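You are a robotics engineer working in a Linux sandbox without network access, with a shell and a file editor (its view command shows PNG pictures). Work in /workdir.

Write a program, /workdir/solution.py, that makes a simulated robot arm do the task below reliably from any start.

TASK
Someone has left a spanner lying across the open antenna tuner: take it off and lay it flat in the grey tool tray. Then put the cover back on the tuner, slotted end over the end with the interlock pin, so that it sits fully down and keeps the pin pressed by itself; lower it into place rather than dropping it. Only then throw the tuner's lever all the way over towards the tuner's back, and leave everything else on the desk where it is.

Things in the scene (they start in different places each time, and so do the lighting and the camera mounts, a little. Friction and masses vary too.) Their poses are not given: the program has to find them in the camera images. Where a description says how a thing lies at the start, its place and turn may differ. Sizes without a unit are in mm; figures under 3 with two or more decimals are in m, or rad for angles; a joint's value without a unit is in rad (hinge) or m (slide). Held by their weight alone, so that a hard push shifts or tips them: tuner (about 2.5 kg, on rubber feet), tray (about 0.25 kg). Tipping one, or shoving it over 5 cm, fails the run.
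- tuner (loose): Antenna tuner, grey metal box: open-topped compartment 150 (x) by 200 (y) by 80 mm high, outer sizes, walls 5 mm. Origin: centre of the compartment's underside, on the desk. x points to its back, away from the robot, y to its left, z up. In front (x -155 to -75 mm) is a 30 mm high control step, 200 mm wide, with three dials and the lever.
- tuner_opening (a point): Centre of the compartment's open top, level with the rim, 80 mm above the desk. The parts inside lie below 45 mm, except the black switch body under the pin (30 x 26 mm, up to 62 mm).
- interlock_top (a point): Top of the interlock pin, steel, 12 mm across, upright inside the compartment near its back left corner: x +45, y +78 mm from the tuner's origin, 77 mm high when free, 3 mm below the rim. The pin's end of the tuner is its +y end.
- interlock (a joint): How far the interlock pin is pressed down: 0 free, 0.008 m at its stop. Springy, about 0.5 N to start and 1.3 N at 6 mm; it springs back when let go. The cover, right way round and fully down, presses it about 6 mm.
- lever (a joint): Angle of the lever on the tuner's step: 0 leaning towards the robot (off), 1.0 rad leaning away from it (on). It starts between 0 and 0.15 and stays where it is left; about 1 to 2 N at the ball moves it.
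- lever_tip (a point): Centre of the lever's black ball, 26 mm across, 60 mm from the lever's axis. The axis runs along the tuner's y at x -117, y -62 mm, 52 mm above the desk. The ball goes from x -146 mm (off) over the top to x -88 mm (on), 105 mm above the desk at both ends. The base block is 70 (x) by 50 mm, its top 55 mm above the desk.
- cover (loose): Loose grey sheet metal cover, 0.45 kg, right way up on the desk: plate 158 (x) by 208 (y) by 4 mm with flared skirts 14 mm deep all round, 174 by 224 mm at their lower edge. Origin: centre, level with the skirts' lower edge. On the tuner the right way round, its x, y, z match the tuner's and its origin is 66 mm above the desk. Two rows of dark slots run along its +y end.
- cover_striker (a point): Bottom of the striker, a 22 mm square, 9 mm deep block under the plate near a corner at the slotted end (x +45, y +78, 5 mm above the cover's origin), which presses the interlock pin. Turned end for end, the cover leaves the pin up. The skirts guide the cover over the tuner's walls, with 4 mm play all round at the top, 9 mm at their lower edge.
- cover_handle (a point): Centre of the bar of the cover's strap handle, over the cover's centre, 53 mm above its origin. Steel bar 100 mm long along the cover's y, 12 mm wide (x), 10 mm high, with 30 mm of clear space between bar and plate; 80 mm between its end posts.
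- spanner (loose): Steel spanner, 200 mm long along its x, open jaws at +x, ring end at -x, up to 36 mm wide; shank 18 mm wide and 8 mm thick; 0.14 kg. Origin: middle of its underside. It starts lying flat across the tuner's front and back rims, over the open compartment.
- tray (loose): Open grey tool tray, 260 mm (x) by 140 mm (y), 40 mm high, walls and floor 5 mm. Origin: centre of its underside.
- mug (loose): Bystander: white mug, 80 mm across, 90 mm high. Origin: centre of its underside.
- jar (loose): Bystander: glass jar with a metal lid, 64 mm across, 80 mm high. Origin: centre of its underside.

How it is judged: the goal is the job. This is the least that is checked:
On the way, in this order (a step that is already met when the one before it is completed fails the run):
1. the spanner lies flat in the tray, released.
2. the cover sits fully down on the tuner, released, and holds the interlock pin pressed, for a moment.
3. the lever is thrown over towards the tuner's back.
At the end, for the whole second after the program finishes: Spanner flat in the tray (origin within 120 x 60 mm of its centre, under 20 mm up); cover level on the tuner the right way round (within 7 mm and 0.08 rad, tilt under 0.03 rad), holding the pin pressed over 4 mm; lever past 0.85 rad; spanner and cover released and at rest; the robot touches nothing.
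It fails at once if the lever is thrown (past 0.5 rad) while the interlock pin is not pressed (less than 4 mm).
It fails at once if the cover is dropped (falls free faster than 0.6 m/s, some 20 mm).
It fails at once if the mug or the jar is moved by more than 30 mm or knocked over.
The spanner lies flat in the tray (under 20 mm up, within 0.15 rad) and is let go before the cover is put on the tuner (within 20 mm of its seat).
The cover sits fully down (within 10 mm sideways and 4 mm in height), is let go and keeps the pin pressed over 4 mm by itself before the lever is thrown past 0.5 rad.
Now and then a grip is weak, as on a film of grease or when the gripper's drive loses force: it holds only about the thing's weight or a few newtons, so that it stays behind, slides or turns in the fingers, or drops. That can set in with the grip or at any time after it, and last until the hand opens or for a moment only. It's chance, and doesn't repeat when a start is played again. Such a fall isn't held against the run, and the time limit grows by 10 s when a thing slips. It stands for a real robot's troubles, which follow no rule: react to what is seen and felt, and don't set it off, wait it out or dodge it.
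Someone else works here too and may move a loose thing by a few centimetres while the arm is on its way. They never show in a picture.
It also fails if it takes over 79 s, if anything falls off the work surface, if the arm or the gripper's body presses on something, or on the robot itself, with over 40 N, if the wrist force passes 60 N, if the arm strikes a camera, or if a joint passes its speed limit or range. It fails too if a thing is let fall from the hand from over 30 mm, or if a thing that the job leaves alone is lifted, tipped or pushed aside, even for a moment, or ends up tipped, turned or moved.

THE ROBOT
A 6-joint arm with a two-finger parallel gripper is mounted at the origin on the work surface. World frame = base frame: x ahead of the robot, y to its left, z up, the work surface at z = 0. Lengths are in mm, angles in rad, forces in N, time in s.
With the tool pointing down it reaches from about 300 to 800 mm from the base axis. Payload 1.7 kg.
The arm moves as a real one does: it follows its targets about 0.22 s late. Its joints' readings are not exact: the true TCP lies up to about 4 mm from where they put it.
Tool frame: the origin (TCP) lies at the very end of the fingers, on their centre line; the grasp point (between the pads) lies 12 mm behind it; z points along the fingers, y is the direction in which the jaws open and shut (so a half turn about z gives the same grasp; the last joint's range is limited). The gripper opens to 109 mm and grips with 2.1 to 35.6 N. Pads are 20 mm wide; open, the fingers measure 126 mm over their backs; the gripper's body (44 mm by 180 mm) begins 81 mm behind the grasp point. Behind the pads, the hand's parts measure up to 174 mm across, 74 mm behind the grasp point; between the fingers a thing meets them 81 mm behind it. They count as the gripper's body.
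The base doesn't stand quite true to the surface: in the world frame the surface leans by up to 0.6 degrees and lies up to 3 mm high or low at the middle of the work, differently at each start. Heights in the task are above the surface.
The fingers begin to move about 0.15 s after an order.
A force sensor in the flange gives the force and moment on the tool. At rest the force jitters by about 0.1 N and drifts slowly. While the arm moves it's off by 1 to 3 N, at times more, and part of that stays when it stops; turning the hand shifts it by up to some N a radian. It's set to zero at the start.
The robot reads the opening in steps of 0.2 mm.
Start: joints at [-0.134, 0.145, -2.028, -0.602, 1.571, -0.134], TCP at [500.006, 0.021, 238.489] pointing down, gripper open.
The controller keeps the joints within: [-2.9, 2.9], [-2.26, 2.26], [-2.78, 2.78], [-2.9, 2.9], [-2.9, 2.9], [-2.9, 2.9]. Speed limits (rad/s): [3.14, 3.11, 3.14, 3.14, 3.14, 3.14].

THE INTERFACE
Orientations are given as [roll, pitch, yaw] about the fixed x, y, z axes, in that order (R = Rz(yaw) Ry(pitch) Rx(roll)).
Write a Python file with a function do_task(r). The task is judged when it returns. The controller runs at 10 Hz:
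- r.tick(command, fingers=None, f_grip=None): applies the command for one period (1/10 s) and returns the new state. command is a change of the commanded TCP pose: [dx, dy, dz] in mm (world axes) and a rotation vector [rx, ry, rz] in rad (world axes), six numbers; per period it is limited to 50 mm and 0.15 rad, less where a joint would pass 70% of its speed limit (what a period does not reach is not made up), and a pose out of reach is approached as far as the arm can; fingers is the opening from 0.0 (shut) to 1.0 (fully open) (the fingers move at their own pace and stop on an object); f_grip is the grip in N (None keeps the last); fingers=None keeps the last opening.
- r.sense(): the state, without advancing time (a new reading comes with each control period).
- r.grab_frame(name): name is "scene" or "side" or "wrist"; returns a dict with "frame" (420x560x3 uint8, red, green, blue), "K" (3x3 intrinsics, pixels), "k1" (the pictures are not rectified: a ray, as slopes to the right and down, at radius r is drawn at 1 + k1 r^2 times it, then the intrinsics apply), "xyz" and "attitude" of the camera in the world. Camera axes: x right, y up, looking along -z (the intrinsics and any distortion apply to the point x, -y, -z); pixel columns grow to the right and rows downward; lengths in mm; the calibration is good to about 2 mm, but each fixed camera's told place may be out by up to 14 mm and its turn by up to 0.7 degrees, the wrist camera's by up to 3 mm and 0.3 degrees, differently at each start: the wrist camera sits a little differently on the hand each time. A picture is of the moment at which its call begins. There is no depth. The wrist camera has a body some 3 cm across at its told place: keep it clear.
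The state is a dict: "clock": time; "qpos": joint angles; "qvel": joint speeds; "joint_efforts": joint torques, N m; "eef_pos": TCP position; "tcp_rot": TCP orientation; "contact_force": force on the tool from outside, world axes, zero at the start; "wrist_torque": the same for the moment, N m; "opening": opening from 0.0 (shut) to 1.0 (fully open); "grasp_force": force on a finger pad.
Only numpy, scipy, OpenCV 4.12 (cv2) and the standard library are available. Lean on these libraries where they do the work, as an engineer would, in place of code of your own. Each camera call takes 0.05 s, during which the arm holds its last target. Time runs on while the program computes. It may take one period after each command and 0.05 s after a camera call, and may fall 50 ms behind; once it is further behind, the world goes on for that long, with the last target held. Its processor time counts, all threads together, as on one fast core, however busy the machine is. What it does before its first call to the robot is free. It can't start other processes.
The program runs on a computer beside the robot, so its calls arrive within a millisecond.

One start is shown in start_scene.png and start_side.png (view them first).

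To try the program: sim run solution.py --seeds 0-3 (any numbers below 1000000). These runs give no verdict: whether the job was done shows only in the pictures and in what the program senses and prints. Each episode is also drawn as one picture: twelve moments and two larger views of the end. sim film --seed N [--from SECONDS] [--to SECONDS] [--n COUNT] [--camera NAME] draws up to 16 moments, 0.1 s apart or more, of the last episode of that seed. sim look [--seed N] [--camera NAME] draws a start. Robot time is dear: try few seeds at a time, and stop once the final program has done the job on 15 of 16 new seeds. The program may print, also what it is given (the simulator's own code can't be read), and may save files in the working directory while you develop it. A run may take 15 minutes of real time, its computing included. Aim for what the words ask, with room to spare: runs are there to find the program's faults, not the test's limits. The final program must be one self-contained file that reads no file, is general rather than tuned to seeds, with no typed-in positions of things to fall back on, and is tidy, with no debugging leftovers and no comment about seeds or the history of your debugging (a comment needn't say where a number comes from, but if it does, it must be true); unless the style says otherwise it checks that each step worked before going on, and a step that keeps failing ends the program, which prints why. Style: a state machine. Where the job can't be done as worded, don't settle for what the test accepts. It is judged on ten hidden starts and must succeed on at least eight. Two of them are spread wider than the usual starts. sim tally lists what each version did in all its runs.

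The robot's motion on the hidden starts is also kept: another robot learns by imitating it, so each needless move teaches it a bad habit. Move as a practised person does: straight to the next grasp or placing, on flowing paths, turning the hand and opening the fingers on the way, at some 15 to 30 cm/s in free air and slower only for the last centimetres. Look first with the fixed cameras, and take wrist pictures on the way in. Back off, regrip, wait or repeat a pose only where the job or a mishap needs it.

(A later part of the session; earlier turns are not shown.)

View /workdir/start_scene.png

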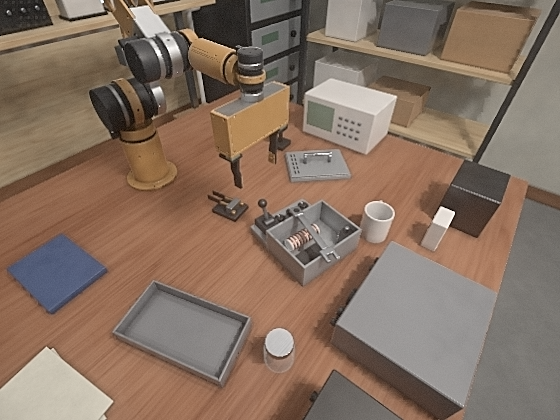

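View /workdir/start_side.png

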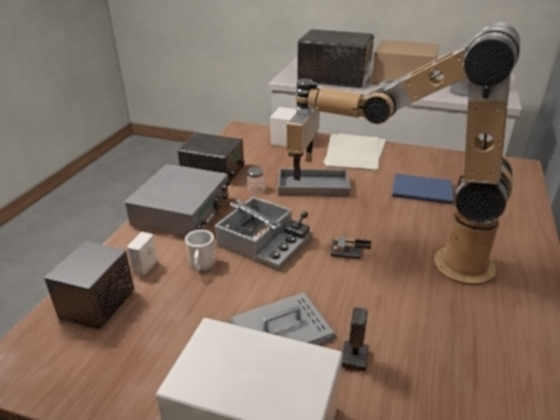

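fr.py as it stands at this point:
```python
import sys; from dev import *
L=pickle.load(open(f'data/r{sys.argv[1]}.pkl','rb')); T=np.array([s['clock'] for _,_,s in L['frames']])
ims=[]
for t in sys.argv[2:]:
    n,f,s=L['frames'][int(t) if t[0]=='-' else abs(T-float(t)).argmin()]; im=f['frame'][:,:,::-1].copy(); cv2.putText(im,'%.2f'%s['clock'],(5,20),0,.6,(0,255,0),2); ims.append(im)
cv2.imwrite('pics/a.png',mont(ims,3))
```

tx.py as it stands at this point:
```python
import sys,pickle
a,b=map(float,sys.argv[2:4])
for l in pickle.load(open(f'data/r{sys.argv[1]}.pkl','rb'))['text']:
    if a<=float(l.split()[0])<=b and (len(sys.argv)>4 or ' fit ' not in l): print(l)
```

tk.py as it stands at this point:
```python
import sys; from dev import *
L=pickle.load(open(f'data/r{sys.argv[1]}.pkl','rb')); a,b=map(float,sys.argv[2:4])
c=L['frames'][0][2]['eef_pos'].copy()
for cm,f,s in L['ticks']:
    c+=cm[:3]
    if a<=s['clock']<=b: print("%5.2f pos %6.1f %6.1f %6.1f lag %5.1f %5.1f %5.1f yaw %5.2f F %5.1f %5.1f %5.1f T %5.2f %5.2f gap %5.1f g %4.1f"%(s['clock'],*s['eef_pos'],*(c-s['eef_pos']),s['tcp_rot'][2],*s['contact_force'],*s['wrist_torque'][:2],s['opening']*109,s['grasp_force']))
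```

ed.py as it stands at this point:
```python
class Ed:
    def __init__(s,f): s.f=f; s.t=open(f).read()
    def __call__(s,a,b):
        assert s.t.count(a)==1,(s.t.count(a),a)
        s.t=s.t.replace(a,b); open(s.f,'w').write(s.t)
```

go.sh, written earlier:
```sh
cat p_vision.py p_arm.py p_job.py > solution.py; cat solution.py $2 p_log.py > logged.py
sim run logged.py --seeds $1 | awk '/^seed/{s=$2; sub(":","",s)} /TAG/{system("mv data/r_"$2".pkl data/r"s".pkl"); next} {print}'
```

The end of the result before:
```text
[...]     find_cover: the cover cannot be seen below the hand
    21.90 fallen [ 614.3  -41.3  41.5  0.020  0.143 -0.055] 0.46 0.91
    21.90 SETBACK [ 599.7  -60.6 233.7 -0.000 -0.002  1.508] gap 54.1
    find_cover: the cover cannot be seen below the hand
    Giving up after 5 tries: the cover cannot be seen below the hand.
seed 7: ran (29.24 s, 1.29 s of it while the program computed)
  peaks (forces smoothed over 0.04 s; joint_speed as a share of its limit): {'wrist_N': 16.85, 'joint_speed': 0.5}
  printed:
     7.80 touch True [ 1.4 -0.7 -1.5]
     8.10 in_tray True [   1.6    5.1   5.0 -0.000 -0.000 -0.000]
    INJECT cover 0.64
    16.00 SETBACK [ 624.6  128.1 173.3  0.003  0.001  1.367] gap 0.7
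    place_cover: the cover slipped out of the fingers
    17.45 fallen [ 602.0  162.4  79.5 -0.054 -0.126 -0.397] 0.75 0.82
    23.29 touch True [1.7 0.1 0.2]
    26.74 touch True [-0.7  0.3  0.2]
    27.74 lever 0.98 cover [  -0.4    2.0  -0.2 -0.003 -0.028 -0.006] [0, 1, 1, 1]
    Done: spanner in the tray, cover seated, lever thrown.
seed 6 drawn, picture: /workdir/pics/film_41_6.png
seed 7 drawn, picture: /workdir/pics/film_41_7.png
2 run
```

```bash
cd /workdir; python3 fr.py 6 -1 -3 -2; cp pics/a.png pics/b.png; python3 tx.py 4 0 99 | grep -E "tuner|seated|step|afar"; python3 tx.py 4 0 2 all | grep tuner;  python3 tx.py 6 0 8 | grep -E "tuner|tray"; python3 tx.py 7 23 26 all; python3 tk.py 5 9 11.3; python3 tk.py 5 13.3 14.5
```

View /workdir/pics/b.png

```text
 0.97 track tuner [ 587.6  111.3   4.1 -0.000  0.001 -0.238] 0
 1.32 track tuner [ 588.3  110.8   4.0 -0.001  0.001 -0.237] 0
 1.57 track tuner [ 589.0  110.3   3.7 -0.001  0.001 -0.237] 0
 6.28 track tuner [ 589.0  110.3   3.7 -0.001  0.001 -0.237] 0
 7.22 track tuner [ 584.6  110.4   5.1 -0.001 -0.000 -0.237] 0
 7.57 track tuner [ 585.6  110.2   5.2 -0.002  0.000 -0.238] 0
 7.92 track tuner [ 585.6  110.2   5.2 -0.002  0.000 -0.238] 0
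 8.27 track tuner [ 585.6  110.2   5.2 -0.002  0.000 -0.238] 0
20.27 afar [ 585.6  110.2   5.2 -0.002  0.000 -0.238]
20.97 afar [ 585.6  110.2   5.2 -0.002  0.000 -0.238]
21.67 afar [ 585.6  110.2   5.2 -0.002  0.000 -0.238]
22.12 step [ 585.6  110.2   5.2 -0.002  0.000 -0.238]
24.67 seated True [   1.9    0.3  -1.8 -0.025  0.004  0.000]
24.67 step [ 585.6  110.2   5.2 -0.002  0.000 -0.238]
25.02 seated True [   2.0    0.4  -2.4 -0.029  0.005 -0.003]
25.02 step [ 585.6  110.2   5.2 -0.002  0.000 -0.238]
25.37 seated True [   1.7    1.7  -3.4 -0.014 -0.022 -0.004]
25.37 step [ 585.6  110.2   5.2 -0.002  0.000 -0.238]
 0.00       fit 1 tuner [ 578.1  114.7   7.4  0.000  0.002 -0.248] 0.73 0.82
 0.00       fit 1 tuner [ 446.2  350.7   2.6 -0.001  0.002  0.244] 0.51 0.83
 0.00       fit 1 tuner [ 617.9  107.9   2.0 -0.000  0.000 -0.237] 0.36 0.83
 0.00       fit 1 tuner [ 578.1  115.5   6.8  0.000  0.002 -0.249] 0.72 0.82
 0.00       fit 1 tuner [ 587.6  111.3   4.1 -0.001  0.000 -0.238] 0.60 0.79
 0.00       fit 1 tuner [ 575.2  114.6   3.6  0.001 -0.000 -0.238] 0.34 0.82
 0.00       fit 1 tuner [ 576.0  117.1   4.1 -0.001  0.001 -0.249] 0.74 0.82
 0.00       fit 1 tuner [ 576.4  117.3   4.1 -0.001  0.001 -0.247] 0.72 0.81
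 0.00       fit 1 tuner [ 585.4  135.3   4.1 -0.000  0.001 -0.216] 0.53 0.88
 0.00       fit 1 tuner [ 585.5  135.3   4.1 -0.000  0.001 -0.215] 0.54 0.88
 0.97       fit 1 tuner [ 587.6  111.3   4.1 -0.000  0.001 -0.238] 0.64 0.73
 0.97       fit 1 tuner [ 587.6  111.3   4.1 -0.000  0.001 -0.238] 0.64 0.73
 0.97       fit 1 tuner [ 574.6  116.8   1.5  0.001 -0.000 -0.346] 0.20 0.78
 0.97 track tuner [ 587.6  111.3   4.1 -0.000  0.001 -0.238] 0
 1.32       fit 1 tuner [ 588.3  110.8   4.0 -0.001  0.001 -0.237] 0.73 0.64
 1.32       fit 1 tuner [ 588.3  110.8   4.0 -0.001  0.001 -0.237] 0.73 0.64
 1.32       fit 1 tuner [ 577.7  117.0  -1.3 -0.001 -0.001 -0.330] 0.19 0.63
 1.32 track tuner [ 588.3  110.8   4.0 -0.001  0.001 -0.237] 0
 1.57       fit 1 tuner [ 589.0  110.3   3.7 -0.001  0.001 -0.237] 0.68 0.42
 1.57       fit 1 tuner [ 589.0  110.3   3.7 -0.001  0.001 -0.237] 0.68 0.42
 1.57       fit 1 tuner [ 598.3  110.3   0.3 -0.000  0.000 -0.186] 0.19 0.49
 1.57 track tuner [ 589.0  110.3   3.7 -0.001  0.001 -0.237] 0
 0.95 track tuner [ 612.5  -32.7   2.9  0.001  0.001 -0.062] 0
 1.30 track tuner [ 612.5  -33.6   3.0  0.000  0.001 -0.062] 0
 1.55 track tuner [ 612.4  -34.5   2.9  0.000  0.002 -0.061] 0
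 3.40 track tray [ 590.9  376.4   2.9  0.000  0.000  0.245] 2
 3.75 track tray [ 590.9  376.4   2.9  0.000  0.000  0.245] 2
 4.10 track tray [ 590.9  376.4   2.9  0.000  0.000  0.245] 2
 4.45 track tray [ 590.9  376.4   2.9  0.000  0.000  0.245] 2
 4.80 track tray [ 595.0  369.9   3.3  0.003 -0.001  0.236] 0
 5.15 track tray [ 596.3  370.7   2.1  0.001 -0.000  0.238] 0
 5.50 track tray [ 597.8  370.4   2.1  0.001  0.001  0.242] 0
23.89       fit 1 cover [ 634.0  119.0  69.7  0.018  0.003 -0.151] 0.76 0.66
23.89 seated True [   1.5    1.1  -0.1  0.018  0.003 -0.002]
23.89       fit 1 tuner [ 634.5  117.1   3.8  0.000 -0.003 -0.148] 0.60 0.18
23.89 step [ 632.3  118.2   3.8  0.000 -0.003 -0.149]
24.24       fit 1 cover [ 634.1  119.2  69.4  0.019 -0.003 -0.150] 0.75 0.76
24.24 seated True [   1.6    1.3  -0.5  0.019 -0.003 -0.001]
24.24       fit 1 tuner [ 634.4  117.2   3.8  0.000 -0.003 -0.148] 0.69 0.20
24.24 step [ 634.4  117.2   3.8  0.000 -0.003 -0.148]
24.59       fit 1 cover [ 633.8  120.2  69.6 -0.003 -0.028 -0.153] 0.79 0.70
24.59 seated True [  -1.0    2.9  -0.2 -0.003 -0.028 -0.005]
24.59       fit 1 tuner [ 633.9  118.2   3.8  0.000 -0.003 -0.148] 0.68 0.20
24.59 step [ 633.9  118.2   3.8  0.000 -0.003 -0.148]
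 9.08 pos  596.4  169.4    7.3 lag   0.1   0.0  -3.0 yaw -0.07 F   0.6   0.1   0.7 T  0.02 -0.04 gap  34.0 g  0.0
 9.18 pos  596.7  169.4    6.4 lag  -0.1   0.0  -3.1 yaw -0.07 F   0.9  -0.1   1.1 T  0.03 -0.04 gap  34.0 g  0.0
 9.28 pos  596.8  169.4    5.3 lag  -0.3  -0.0  -3.1 yaw -0.07 F   0.6  -0.3   1.1 T  0.03 -0.00 gap  34.0 g  0.0
 9.38 pos  596.9  169.4    4.1 lag  -0.3   0.0  -3.1 yaw -0.07 F   0.2  -0.2   1.1 T  0.01 -0.01 gap  34.0 g  0.0
 9.48 pos  596.9  169.4    3.1 lag  -0.4  -0.0  -3.1 yaw -0.07 F   0.1  -0.7   0.8 T -0.01 -0.00 gap  34.0 g  0.0
 9.58 pos  597.0  169.4    2.0 lag  -0.4   0.1  -3.1 yaw -0.07 F  -0.1  -0.3   0.8 T  0.00  0.00 gap  34.0 g  0.0
 9.68 pos  597.0  169.4    0.9 lag  -0.4   0.0  -3.1 yaw -0.07 F   0.9  -0.4   0.8 T  0.02 -0.04 gap  34.0 g  0.0
 9.78 pos  597.0  169.4   -0.3 lag  -0.4   0.1  -3.1 yaw -0.07 F   1.3  -0.4   0.7 T  0.03 -0.07 gap  34.0 g  0.0
 9.88 pos  597.2  169.4   -0.8 lag  -0.6   0.0  -3.7 yaw -0.07 F -18.1  -4.6  21.1 T -0.52  3.68 gap  34.0 g 10.3
 9.98 pos  597.2  169.5   -0.9 lag  -0.0  -0.0   1.6 yaw -0.07 F -25.1  -6.6  27.5 T -0.69  5.15 gap  34.0 g 13.6
10.08 pos  597.2  169.5   -0.8 lag  -0.0  -0.0   1.6 yaw -0.07 F -25.1  -6.7  27.2 T -0.67  5.14 gap  34.0 g 13.5
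10.18 pos  597.4  170.2   -0.8 lag  -0.2  -0.8   1.5 yaw -0.07 F   0.8   3.9   5.4 T  0.86  0.07 gap  30.5 g  2.3
10.28 pos  598.0  169.3   -0.5 lag  -0.8   0.1   1.2 yaw -0.07 F   1.0  -1.6  -0.5 T -0.13 -0.05 gap  17.7 g 35.3
10.38 pos  597.8  169.3   -0.5 lag  -0.6   0.1   1.3 yaw -0.07 F   1.5  -0.3   0.9 T -0.00 -0.18 gap  17.5 g 35.0
10.48 pos  597.3  169.3   -0.4 lag  -0.1   0.2   2.0 yaw -0.07 F   0.7   0.3  -1.8 T  0.01 -0.08 gap  17.5 g 35.0
10.58 pos  597.3  169.3    0.6 lag  -0.2   0.2   6.6 yaw -0.07 F   0.9  -0.5  -2.2 T -0.03 -0.06 gap  17.5 g 35.0
10.68 pos  597.7  169.3    3.4 lag  -0.8   1.2  16.7 yaw -0.07 F   0.1   0.0  -2.7 T -0.03 -0.03 gap  17.5 g 35.0
10.83 pos  599.7  169.7   15.8 lag  -4.9   7.9  23.6 yaw -0.07 F   0.6   0.0  -1.7 T  0.02 -0.05 gap  17.5 g 35.0
10.93 pos  598.6  170.8   26.0 lag  -8.1  22.8  35.2 yaw -0.07 F   0.5  -1.1  -2.7 T -0.12 -0.08 gap  17.5 g 35.0
11.03 pos  596.3  178.6   41.8 lag -12.5  38.7  41.4 yaw -0.05 F   0.7  -0.8  -0.7 T -0.11 -0.09 gap  17.5 g 35.0
11.18 pos  590.6  201.4   70.9 lag -14.2  42.8  34.2 yaw -0.01 F   1.3  -0.5  -2.5 T -0.09 -0.08 gap  17.5 g 35.0
11.28 pos  583.7  218.4   85.5 lag -14.7  52.8  38.6 yaw  0.02 F  -0.4  -0.1  -3.7 T -0.11 -0.03 gap  17.5 g 35.0
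13.38 pos  549.5  351.1    9.3 lag  -0.7  -0.0  -3.5 yaw  0.28 F  -0.4  -1.3  -0.4 T -0.13  0.18 gap  17.5 g 35.0
13.48 pos  549.5  351.1    8.3 lag  -0.8  -0.1  -3.6 yaw  0.28 F  -0.5  -1.0   0.1 T -0.17  0.28 gap  17.5 g 35.0
13.58 pos  549.6  351.1    7.3 lag  -0.8  -0.1  -3.6 yaw  0.28 F  -0.6  -0.8   1.5 T -0.17  0.37 gap  17.5 g 35.0
13.68 pos  549.6  351.2    6.2 lag  -0.9  -0.1  -3.7 yaw  0.28 F  -0.1  -1.5   2.7 T -0.19  0.32 gap  17.5 g 35.3
13.78 pos  550.3  351.5    6.1 lag  -1.5  -0.4  -4.6 yaw  0.29 F  -3.1  -2.4   9.5 T -0.42  0.99 gap  17.5 g 38.7
13.88 pos  550.9  351.8    6.0 lag  -0.6  -0.3   1.6 yaw  0.29 F  -4.0  -3.0  12.2 T -0.48  1.08 gap  17.5 g 39.6
13.98 pos  551.1  351.9    6.2 lag  -0.9  -0.5   1.4 yaw  0.29 F  -2.6  -2.3   5.9 T -0.34  0.84 gap  17.5 g 36.9
14.08 pos  551.4  351.5    6.1 lag  -1.2  -0.0   1.4 yaw  0.29 F   0.6  -4.4   5.1 T -0.59 -0.11 gap  21.0 g  2.6
14.18 pos  551.1  351.4    6.3 lag  -0.9   0.1   1.3 yaw  0.29 F   0.1  -2.4   3.0 T -0.33 -0.08 gap  34.7 g  1.4
14.33 pos  550.5  351.4    6.8 lag  -0.3   0.1   1.6 yaw  0.29 F  -0.2  -0.7  -0.2 T -0.08  0.06 gap  52.4 g  0.0
14.43 pos  550.6  351.5    7.8 lag  -0.3  -0.1   6.3 yaw  0.29 F  -0.5  -0.8  -1.0 T -0.07  0.06 gap  53.7 g  0.0
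```

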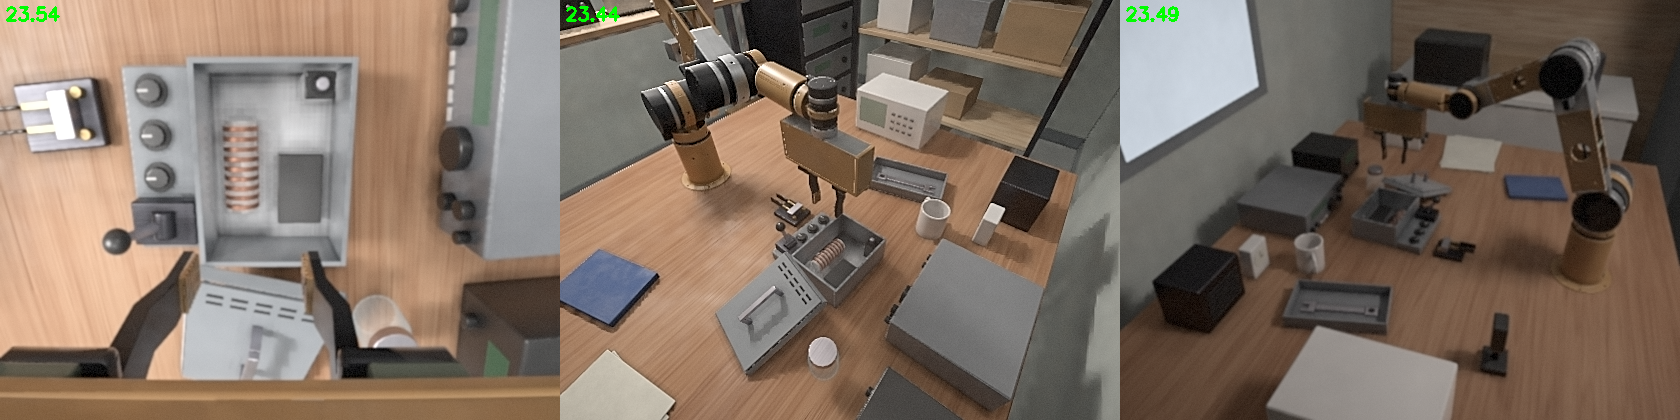

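```bash
cd /workdir; python3 - <<'E'
from ed import Ed
R=Ed('p_vision.py')
a=R.t.index("def locate_fallen"); b=R.t.index("def mount_error")
R(R.t[a:b],'''def locate_fallen(views, model, last, desk):
    """Find a thing that fell from the pose last, lying flat or propped up on something.

    The views propose poses in turn, until they all bear one out. The first view counts double.
    """
    def leans(angle):
        if model is SPANNER:
            return [(0, angle), (0, -angle)]
        return [(angle * np.cos(a), angle * np.sin(a)) for a in np.arange(8) * np.pi / 4]

    lies = [(height, (0, 0)) for height in (0, 40, 66, 80)]
    lies += [(height, lean) for height, angle in ((22, 0.2), (75, 0.2), (45, 0.42), (65, 0.7))
             for lean in leans(angle)]
    swing = np.pi if model is SPANNER else 1.2
    freedom = TIPPED if model is SPANNER else TUMBLED
    found = []
    for view, span in zip(views, (130, 220, 220)):
        fits = []
        for height, lean in lies:
            poses = [np.r_[last[:2], desk + height, lean, yaw] for yaw in last[YAW] + np.arange(-swing, swing, 0.08)]
            matches = best_matches(*match_scores(view, model, poses, span, 4.0), poses, 2)
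            fits += [refine([view], model, pose, freedom) for _, pose in matches]
        for fit in sorted(fits, key=merit)[-8:]:
            fit = refine([view], model, fit.pose, freedom)
            for _ in range(2):
                fit = refine(views[:1] + views, model, fit.pose, freedom)
            found.append(fit)
        if max(map(merit, found)) > 0.58:
            break
    return max(found, key=merit)


''')
R("IN_HAND =","TIPPED = (30, 30, 30, 0.01, 0.3, 0.3)\nIN_HAND =")
R("NUDGED =","SETTLED = (30, 30, 2, 0.03, 0.03, 0.3)\nNUDGED =")
R=Ed('p_job.py')
a=R.t.index("        self.rise_to(LOOK_HEIGHT, over=thing.pose)"); b=R.t.index("        if tilt(fit.pose) > 1.1")
R(R.t[a:b],'''        for _ in range(2):
            self.rise_to(LOOK_HEIGHT, over=thing.pose)
            views = [self.look(camera) for camera in ("wrist", "scene", "side")]
            thing.pose = locate_fallen(views, thing.model, thing.pose, self.desk).pose
            if apart(thing.pose, self.arm.pose) < 90:
                break
        fit = refine(views[:1], thing.model, thing.pose, SETTLED)
        if merit(fit) < MIN_SUPPORT:
            raise Setback(thing.name, "cannot be found")
        if thing is self.spanner:
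            fit.pose[ROLL] = 0
            fit.pose[PITCH] *= abs(fit.pose[PITCH]) > 0.08
        thing.assume(fit.pose)
''')
R('''            self.load.pose = compose(self.arm.pose, self.held)
            closing_on_air = self.arm.gap < self.load.width - 4 and self.arm.state["grasp_force"] < 0.5
            if closing_on_air or self.arm.gap < 3:
''','''            if self.arm.state["grasp_force"] > 0.3 and self.arm.gap > 3:
                self.load.pose = compose(self.arm.pose, self.held)
            elif self.arm.gap < self.load.width - 4:
''')
R("self.tuner.track(view, [self.spanner.blocker])","self.tuner.track(view, [self.spanner.blocker], MOVED if fallen else 0)")
R("abs(cover[Z] - self.seat[Z]) < 4.5","-7 < cover[Z] - self.seat[Z] < 4.5")
R("feel=0.0, force=TOUCH_FORCE, early_force=6.0, blend=0.0):","feel=0.0, creep=CREEP_SPEED,\n                force=TOUCH_FORCE, early_force=6.0, blend=0.0):")
R("arm.move(creep_to, CREEP_SPEED, 0.2)","arm.move(creep_to, creep, 0.2)")
R("self.advance(compose(goal, up(8)), 40, inwards, feel=6)","self.advance(compose(goal, up(6)), 40, inwards, feel=4, creep=CREEP_SPEED / 2)")
E
cat > p_drop.py <<'E'


# development only: let go of each thing once, some periods into its carry
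def _inject():
    o=Job.step; S={}
    def step(j):
        if j.load and j.load.name in WHICH:
            n=j.load.name
            if n not in S: S[n]=int(np.random.default_rng(int(abs(j.taken_at[0]*j.taken_at[1])/300)).integers(*WHICH[n])); print('INJECT',n,S[n])
            if S[n]==0: j.arm.set_fingers(j.load.width+3,GRIP)
            if S[n]==-2: j.arm.set_fingers(0,GRIP)
            S[n]-=1
        o(j)
    Job.step=step
_inject()
E
echo "WHICH={'spanner':(4,8),'cover':(10,19)}" | cat p_drop.py - > d1.py
bash go.sh 6-11 d1.py
```

```text
seed 6: ran (38.11 s, 2.01 s of it while the program computed)
  peaks (forces smoothed over 0.04 s; joint_speed as a share of its limit): {'wrist_N': 15.84, 'joint_speed': 0.28}
  printed:
    INJECT spanner 7
     4.45 SETBACK [ 611.5  123.8 145.5  0.000 -0.033  0.003] gap 4.5
    place_spanner: the spanner slipped out of the fingers
     6.10 fallen [ 611.7   56.7  83.6 -0.009  0.003 -0.057] 0.75 1.00
     6.10 in_tray False [ -57.6 -315.2  79.8  0.000  0.000 -0.302]
    12.98 touch True [ 1.9  0.9 -0.5]
    13.28 in_tray True [   2.6    7.0   5.0 -0.000 -0.000  0.002]
    INJECT cover 18
    18.93 SETBACK [ 435.1 -332.0  66.5  0.005 -0.004  1.076] gap 2.6
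    place_cover: the cover slipped out of the fingers
    23.08 SETBACK [ 555.6 -135.9 187.4 -0.006 -0.001  1.366] gap 1.9
    place_cover: the cover slipped out of the fingers
    24.73 fallen [ 497.4 -177.8  60.5  0.531  0.028 -0.199] 0.65 0.88
    32.06 touch True [ 2.2 -0.3  0.9]
    35.61 touch True [ 0.6 -0.1  0.2]
    36.61 lever 1.02 cover [   2.0    1.7   0.5 -0.004  0.013 -0.001] [0, 0, 1, 1, 1]
    Done: spanner in the tray, cover seated, lever thrown.
seed 7: ran (35.93 s, 1.93 s of it while the program computed)
  peaks (forces smoothed over 0.04 s; joint_speed as a share of its limit): {'wrist_N': 21.73, 'joint_speed': 0.5}
  printed:
    INJECT spanner 6
     4.43 SETBACK [ 618.4   13.9 140.1 -0.000  0.004  0.020] gap 11.3
    place_spanner: the spanner slipped out of the fingers
     5.98 fallen [ 627.2   60.8  82.3 -0.002  0.022  0.030] 0.77 0.92
     5.98 in_tray False [  75.7  382.6  77.4  0.000  0.000 -0.023]
    13.09 touch True [ 1.8 -1.  -0.8]
    13.39 in_tray True [   1.5    0.7   5.0 -0.001 -0.000  0.001]
    INJECT cover 16
    20.94 SETBACK [ 594.5  176.4 187.1 -0.006 -0.005  1.058] gap 1.9
    place_cover: the cover slipped out of the fingers
    22.49 fallen [ 486.5  288.0  21.0  0.015 -0.185 -0.660] 0.60 0.84
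    29.98 touch True [ 2.1  0.2 -0.4]
    33.42 touch True [-1.2  0.4  0.1]
    34.42 lever 0.98 cover [  -1.1    1.7  -0.3 -0.006 -0.025 -0.004] [0, 1, 1, 1]
    Done: spanner in the tray, cover seated, lever thrown.
seed 8: ran (35.81 s, 2.01 s of it while the program computed)
  peaks (forces smoothed over 0.04 s; joint_speed as a share of its limit): {'wrist_N': 12.63, 'joint_speed': 0.33}; upsets: ['tray was moved 16 mm at 4.4 s']
  printed:
    INJECT spanner 5
     4.45 SETBACK [ 603.5 -278.6 140.1 -0.004 -0.008  0.047] gap 1.6
    place_spanner: the spanner slipped out of the fingers
     6.10 fallen [ 601.8 -202.6  82.7 -0.005 -0.011  0.120] 0.80 0.91
     6.10 in_tray False [ -16.6  180.8  79.9 -0.000  0.000  0.153]
    12.28 touch True [ 1.5 -0.9  0.1]
    12.58 in_tray True [   1.4   -1.6   5.0 -0.001  0.000 -0.001]
    INJECT cover 17
    20.13 SETBACK [ 570.2   49.8 177.7  0.001 -0.003  0.021] gap 0.7
    place_cover: the cover slipped out of the fingers
    21.68 fallen [ 558.9  100.7   1.7  0.006  0.008  1.862] 0.63 0.89
    29.66 touch True [ 2.1 -0.7  0.9]
    33.31 touch True [1.6 0.2 0.3]
    34.31 lever 1.00 cover [  -0.1   -1.1   1.2 -0.007  0.003 -0.001] [0, 1, 1, 1]
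    Done: spanner in the tray, cover seated, lever thrown.
seed 9: ran (36.4 s, 2.0 s of it while the program computed)
  peaks (forces smoothed over 0.04 s; joint_speed as a share of its limit): {'wrist_N': 18.12, 'joint_speed': 0.3}; upsets: ['tray was moved 22 mm at 10.7 s']
  printed:
    INJECT spanner 6
     4.36 SETBACK [ 607.4  113.3 136.2  0.001  0.002  0.361] gap 11.3
    place_spanner: the spanner slipped out of the fingers
     5.91 fallen [ 631.7   72.7  79.2 -0.002  0.013  0.348] 0.63 1.00
     5.91 in_tray False [ 160.8 -395.2  77.8  0.000  0.000  0.100]
    13.02 touch True [ 1.2  1.2 -0.2]
    13.32 in_tray True [   1.2    0.7   5.0 -0.000  0.000  0.007]
    INJECT cover 17
    21.12 SETBACK [ 589.1 -137.7 180.9 -0.005 -0.005  0.456] gap 0.7
    place_cover: the cover slipped out of the fingers
    22.57 fallen [ 578.3 -196.9  15.2 -0.029  0.160 -1.503] 0.58 0.90
    30.45 touch True [ 2.1 -0.3  2. ]
    33.90 touch True [-0.9 -0.5  0.1]
    34.90 lever 0.98 cover [   0.6   -0.0   1.3  0.000  0.009  0.000] [0, 1, 1, 1]
    Done: spanner in the tray, cover seated, lever thrown.
seed 10: ran (32.98 s, 1.43 s of it while the program computed)
  peaks (forces smoothed over 0.04 s; joint_speed as a share of its limit): {'wrist_N': 17.7, 'joint_speed': 0.47}
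  printed:
    INJECT spanner 5
     4.34 SETBACK [ 577.7 -173.7 139.2  0.000  0.000  0.129] gap 1.6
    place_spanner: the spanner slipped out of the fingers
     4.64 in_tray False [ 209.9  142.1  80.5  0.001  0.001 -0.331]
    10.54 touch True [ 2.  -1.3 -0.6]
    10.84 in_tray True [   3.1   -2.0   5.0  0.000 -0.001  0.006]
    INJECT cover 13
    17.69 SETBACK [ 576.2  113.8 188.0  0.004 -0.004 -1.023] gap 1.9
    place_cover: the cover slipped out of the fingers
    19.34 fallen [ 548.3  163.7  46.2 -0.382  0.000  0.877] 0.64 0.87
    26.73 touch True [ 1.8 -0.3  2.7]
    30.48 touch True [ 2.6 -0.4  0.1]
    31.48 lever 1.04 cover [   1.2    0.4  -0.4 -0.004 -0.004 -0.002] [0, 1, 1, 1]
    Done: spanner in the tray, cover seated, lever thrown.
seed 11: ran (41.25 s, 5.3 s of it while the program computed)
  peaks (forces smoothed over 0.04 s; joint_speed as a share of its limit): {'wrist_N': 13.75, 'joint_speed': 0.35}
  printed:
    INJECT spanner 5
     4.19 SETBACK [ 530.0  -43.1 133.2 -0.001  0.001 -0.252] gap 1.6
    place_spanner: the spanner slipped out of the fingers
     5.84 fallen [ 566.5   22.5  79.1  0.000 -0.008 -0.350] 0.81 1.00
     5.84 in_tray False [ 237.3  264.4  80.6  0.000  0.000 -0.588]
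    13.34 touch True [-0.2  0.3 -7.7]
    13.64 in_tray True [   0.2   -1.3   5.0  0.000  0.001  0.019]
    INJECT cover 17
    21.29 SETBACK [ 570.2   83.6 177.7 -0.004 -0.003  1.342] gap 0.7
    place_cover: the cover slipped out of the fingers
    22.94 fallen [ 561.6  302.7  -0.4 -0.005 -0.011  0.244] 0.56 0.82
    27.58 fallen [ 563.3  302.7  -0.2 -0.009 -0.008  0.244] 0.60 0.95
    35.20 touch True [ 2.2 -0.1  1.8]
    38.75 touch True [ 0.7 -0.1  0.3]
    39.75 lever 1.02 cover [   1.2    0.7   2.7 -0.009 -0.018 -0.005] [0, 1, 0, 1]
    Done: spanner in the tray, cover seated, lever thrown.
seed 6 drawn, picture: /workdir/pics/film_47_6.png
seed 7 drawn, picture: /workdir/pics/film_47_7.png
seed 8 drawn, picture: /workdir/pics/film_47_8.png
seed 9 drawn, picture: /workdir/pics/film_47_9.png
seed 10 drawn, picture: /workdir/pics/film_47_10.png
seed 11 drawn, picture: /workdir/pics/film_47_11.png
6 run
```

```bash
cd /workdir; python3 tx.py 11 33 37 all | grep -v "fit . tuner"; python3 tx.py 6 32 35 all| grep -v "fit . tuner"; python3 tx.py 9 30 33 all| grep -v "fit . tuner";  python3 tx.py 11 0 13.5 | grep -E "held|spanner|tuner"; python3 tx.py 11 8.5 13.5 all | grep -E "spanner|track tray"; python3 tk.py 11 12 13.6
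```

```text
33.10       fit 1 cover [ 570.9  157.9 132.8  0.008  0.021 -0.043] 0.75 0.65
33.10 held [  -0.2   -0.5 -40.7  0.008  0.011 -1.570]
33.55       fit 1 cover [ 579.4   61.8 130.6  0.009  0.011 -0.236] 0.76 0.65
33.55 held [  -0.2   -0.5 -40.4  0.007  0.012 -1.571]
33.55 step [ 580.7   42.4  -3.7 -0.000 -0.001 -0.274]
35.80       fit 1 cover [ 583.4   42.4  63.9  0.020 -0.001 -0.271] 0.75 0.66
35.80 seated True [   2.7    0.8   1.6  0.020 -0.001  0.002]
35.80 step [ 580.7   42.4  -3.7 -0.000 -0.001 -0.274]
36.15       fit 1 cover [ 581.3   42.1  67.8  0.000  0.003 -0.272] 0.58 0.75
36.15       fit 1 cover [ 581.3   42.1  67.8 -0.000  0.004 -0.272] 0.58 0.75
36.15       fit 1 cover [ 578.3   30.7  68.3  0.005  0.003 -0.270] 0.33 0.72
36.15 seated False [   0.7   -0.0   5.5  0.000  0.003  0.002]
36.50       fit 1 cover [ 582.0   42.7  64.9 -0.009 -0.019 -0.279] 0.51 0.73
36.50       fit 1 cover [ 582.0   42.7  65.0 -0.009 -0.018 -0.279] 0.51 0.73
36.50       fit 1 cover [ 578.8   31.3  64.5 -0.002 -0.025 -0.277] 0.29 0.81
36.50 seated True [   1.2    0.7   2.7 -0.009 -0.018 -0.005]
36.50 step [ 580.7   42.4  -3.7 -0.000 -0.001 -0.274]
32.66       fit 1 cover [ 615.5  -34.0  68.6  0.009  0.013 -0.059] 0.73 0.65
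32.66 seated True [   1.6    0.7  -0.4  0.009  0.013  0.002]
32.66 step [ 613.9  -34.5   3.1  0.000  0.001 -0.061]
33.01       fit 1 cover [ 615.3  -33.9  69.0  0.004  0.016 -0.059] 0.72 0.75
33.01 seated True [   1.3    0.7  -0.1  0.004  0.016  0.002]
33.01 step [ 613.9  -34.5   3.1  0.000  0.001 -0.061]
33.36       fit 1 cover [ 614.6  -32.9  69.6 -0.004  0.013 -0.062] 0.77 0.72
33.36 seated True [   0.6    1.7   0.5 -0.004  0.013 -0.001]
33.36 step [ 612.5  -34.4   3.1  0.000  0.001 -0.061]
31.05       fit 1 cover [ 677.0    3.3  65.7  0.013 -0.005  0.179] 0.70 0.65
31.05 seated True [   1.7   -0.6   0.1  0.013 -0.005 -0.001]
31.05 step [ 675.2    3.6  -0.4 -0.001 -0.000  0.180]
31.40       fit 1 cover [ 676.5    3.3  65.3  0.015 -0.012  0.179] 0.67 0.75
31.40 seated True [   1.3   -0.5  -0.3  0.015 -0.012 -0.002]
31.40 step [ 675.2    3.6  -0.4 -0.001 -0.000  0.180]
31.75       fit 1 cover [ 675.8    3.7  66.9  0.000  0.009  0.181] 0.68 0.72
31.75 seated True [   0.6   -0.0   1.3  0.000  0.009  0.000]
31.75 step [ 675.2    3.6  -0.4 -0.001 -0.000  0.180]
 0.89 track spanner [ 582.7   58.6  78.2 -0.001 -0.004 -0.456] 0
 0.89 track tuner [ 581.4   43.4  -1.7 -0.002 -0.004 -0.273] 0
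 1.24 track spanner [ 583.8   58.1  78.3 -0.001 -0.004 -0.455] 0
 1.24 track tuner [ 582.8   43.7  -3.2 -0.002 -0.002 -0.278] 0
 1.49 track spanner [ 583.6   58.4  76.8 -0.001 -0.004 -0.458] 0
 1.49 track tuner [ 582.0   43.5  -3.6 -0.001 -0.003 -0.276] 0
 3.34 held [  -0.7    0.0   1.7 -0.001 -0.001 -0.000]
 3.69 held [  -0.7    0.0   1.7 -0.001 -0.001 -0.000]
 4.04 held [  -0.7    0.0   1.7 -0.001 -0.001 -0.000]
 5.84 track tuner [ 582.0   43.5  -3.6 -0.001 -0.003 -0.276] 0
 6.79 track spanner [ 566.7   22.4  78.7  0.000 -0.000 -0.351] 0
 6.79 track tuner [ 581.4   42.4  -2.1 -0.000 -0.002 -0.272] 0
 7.24 track spanner [ 566.2   22.3  77.9  0.000 -0.000 -0.353] 0
 7.24 track tuner [ 580.7   42.4  -3.7 -0.000 -0.001 -0.274] 0
 9.09 held [  -0.7    0.0   1.7 -0.000  0.003 -0.000]
 9.44 held [  -0.7    0.0   1.7 -0.000  0.003 -0.000]
 9.79 held [   0.7    0.4  -8.0  0.002 -0.152 -0.012]
10.14 held [   0.7    0.4  -8.0  0.002 -0.152 -0.012]
10.49 held [   0.7    0.4  -8.0  0.002 -0.152 -0.012]
10.94 held [   0.7    0.4  -8.0  0.002 -0.152 -0.012]
11.09 held [   0.7    0.4  -8.0  0.002 -0.152 -0.012]
 9.09       fit 1 spanner [ 565.1   22.5  75.8 -0.000 -0.013 -0.353] 0.71 0.48
 9.09 track tray [ 398.1 -290.3  -1.8  0.000  0.000  0.238] 2
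 9.44       fit 1 spanner [ 560.8   10.9 113.5  0.005 -0.015 -0.335] 0.70 0.48
 9.44 track tray [ 398.1 -290.3  -1.8  0.000  0.000  0.238] 2
 9.79       fit 1 spanner [ 528.0  -48.8 132.1 -0.004 -0.001 -0.206] 0.56 0.48
 9.79       fit 1 spanner [ 527.6  -47.9 136.4 -0.001 -0.442 -0.210] 0.30 0.48
 9.79       fit 1 spanner [ 528.4  -48.1 130.3 -0.006 -0.286 -0.219] 0.38 0.49
 9.79       fit 1 spanner [ 529.6  -48.3 126.4 -0.006 -0.127 -0.227] 0.62 0.50
 9.79       fit 1 spanner [ 528.0  -48.8 132.1 -0.004 -0.001 -0.206] 0.56 0.48
 9.79       fit 1 spanner [ 527.8  -47.7 138.9 -0.002  0.108 -0.215] 0.65 0.47
 9.79       fit 1 spanner [ 526.8  -47.3 135.2 -0.003  0.270 -0.224] 0.42 0.46
 9.79       fit 1 spanner [ 528.1  -47.1 137.2 -0.007  0.428 -0.232] 0.39 0.46
 9.79       fit 1 spanner [ 524.9  -46.6 125.6  0.014 -0.409 -0.227] 0.34 0.49
 9.79       fit 1 spanner [ 528.7  -47.3 119.1 -0.013 -0.242 -0.239] 0.50 0.49
 9.79       fit 1 spanner [ 530.0  -48.0 124.0  0.001 -0.150 -0.231] 0.69 0.49
 9.79       fit 1 spanner [ 528.1  -48.5 129.5  0.003 -0.020 -0.208] 0.65 0.48
 9.79       fit 1 spanner [ 527.4  -48.9 134.7  0.001  0.073 -0.198] 0.62 0.48
 9.79       fit 1 spanner [ 526.4  -46.9 131.6 -0.001  0.264 -0.228] 0.43 0.46
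 9.79       fit 1 spanner [ 527.2  -46.6 130.3 -0.004  0.449 -0.236] 0.43 0.46
 9.79 track tray [ 398.1 -290.3  -1.8  0.000  0.000  0.238] 2
10.14       fit 1 spanner [ 490.8 -122.3 127.2  0.008 -0.120 -0.085] 0.81 0.49
10.14 track tray [ 396.6 -288.0   8.3 -0.001 -0.001  0.247] 0
10.49       fit 1 spanner [ 449.2 -194.4 136.1 -0.017 -0.015  0.065] 0.65 0.49
10.49 track tray [ 396.6 -288.0   8.3 -0.001 -0.001  0.247] 1
10.94       fit 1 spanner [ 406.6 -274.9 124.8 -0.016 -0.037  0.207] 0.64 0.49
10.94 track tray [ 393.3 -292.7  -4.0 -0.001 -0.002  0.245] 0
11.09       fit 1 spanner [ 398.7 -284.2  98.8 -0.009  0.018  0.235] 0.73 0.49
11.09 track tray [ 392.8 -291.9  -3.2 -0.000 -0.001  0.244] 0
12.04 pos  394.0 -292.4   21.8 lag  -0.5   0.2  -6.7 yaw  0.26 F   0.6   0.4  -0.7 T  0.04 -0.13 gap  17.7 g 35.0
12.14 pos  393.9 -292.4   18.8 lag  -0.5   0.2  -4.7 yaw  0.26 F   1.5  -0.5  -0.1 T  0.04 -0.13 gap  17.7 g 35.0
12.24 pos  394.0 -292.5   17.1 lag  -0.6   0.3  -4.2 yaw  0.26 F   1.0  -0.3  -0.2 T  0.04 -0.14 gap  17.7 g 35.0
12.34 pos  394.0 -292.5   15.7 lag  -0.6   0.3  -3.9 yaw  0.26 F   1.1  -0.8  -0.6 T  0.04 -0.13 gap  17.7 g 35.0
12.44 pos  393.9 -292.3   14.3 lag  -0.4   0.2  -3.6 yaw  0.26 F   1.4   0.1  -0.3 T  0.04 -0.13 gap  17.7 g 35.0
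12.54 pos  393.9 -292.3   13.1 lag  -0.4   0.2  -3.5 yaw  0.26 F   0.6  -0.1   1.1 T  0.06 -0.16 gap  17.7 g 35.0
12.64 pos  393.9 -292.3   12.0 lag  -0.4   0.2  -3.5 yaw  0.26 F   0.3  -0.2   2.1 T  0.06 -0.21 gap  17.7 g 35.0
12.74 pos  393.8 -292.3   10.9 lag  -0.4   0.1  -3.5 yaw  0.26 F   0.9  -0.6   2.6 T  0.05 -0.24 gap  17.7 g 35.0
12.84 pos  393.6 -292.1    9.6 lag  -0.2  -0.1  -3.2 yaw  0.26 F   0.4  -0.5   2.8 T  0.01 -0.27 gap  17.7 g 35.0
12.94 pos  393.4 -291.9    8.2 lag   0.0  -0.2  -3.0 yaw  0.26 F   0.3  -0.4   2.3 T -0.02 -0.30 gap  17.7 g 35.0
13.04 pos  393.3 -291.8    7.0 lag   0.2  -0.4  -2.9 yaw  0.26 F   1.0  -0.7   3.2 T -0.04 -0.32 gap  17.7 g 35.0
13.14 pos  393.1 -291.7    5.8 lag   0.3  -0.5  -2.7 yaw  0.26 F   0.7  -0.2   3.2 T -0.04 -0.34 gap  17.7 g 35.0
13.24 pos  393.1 -291.7    4.6 lag   0.4  -0.5  -2.7 yaw  0.26 F  -0.4  -0.2   3.4 T  0.03 -0.25 gap  17.7 g 35.0
13.34 pos  393.2 -291.8    3.7 lag  -0.2   0.1   2.5 yaw  0.26 F  -0.0  -0.2   2.8 T  0.05 -0.25 gap  17.7 g 35.0
13.44 pos  393.2 -291.8    3.6 lag  -0.2   0.1   2.6 yaw  0.26 F   0.3  -0.6   2.8 T  0.02 -0.28 gap  17.7 g 35.0
13.54 pos  393.4 -292.0    4.1 lag  -0.3   0.3   2.1 yaw  0.26 F   0.9   0.2   0.9 T  0.02 -0.11 gap  21.1 g  0.0
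```

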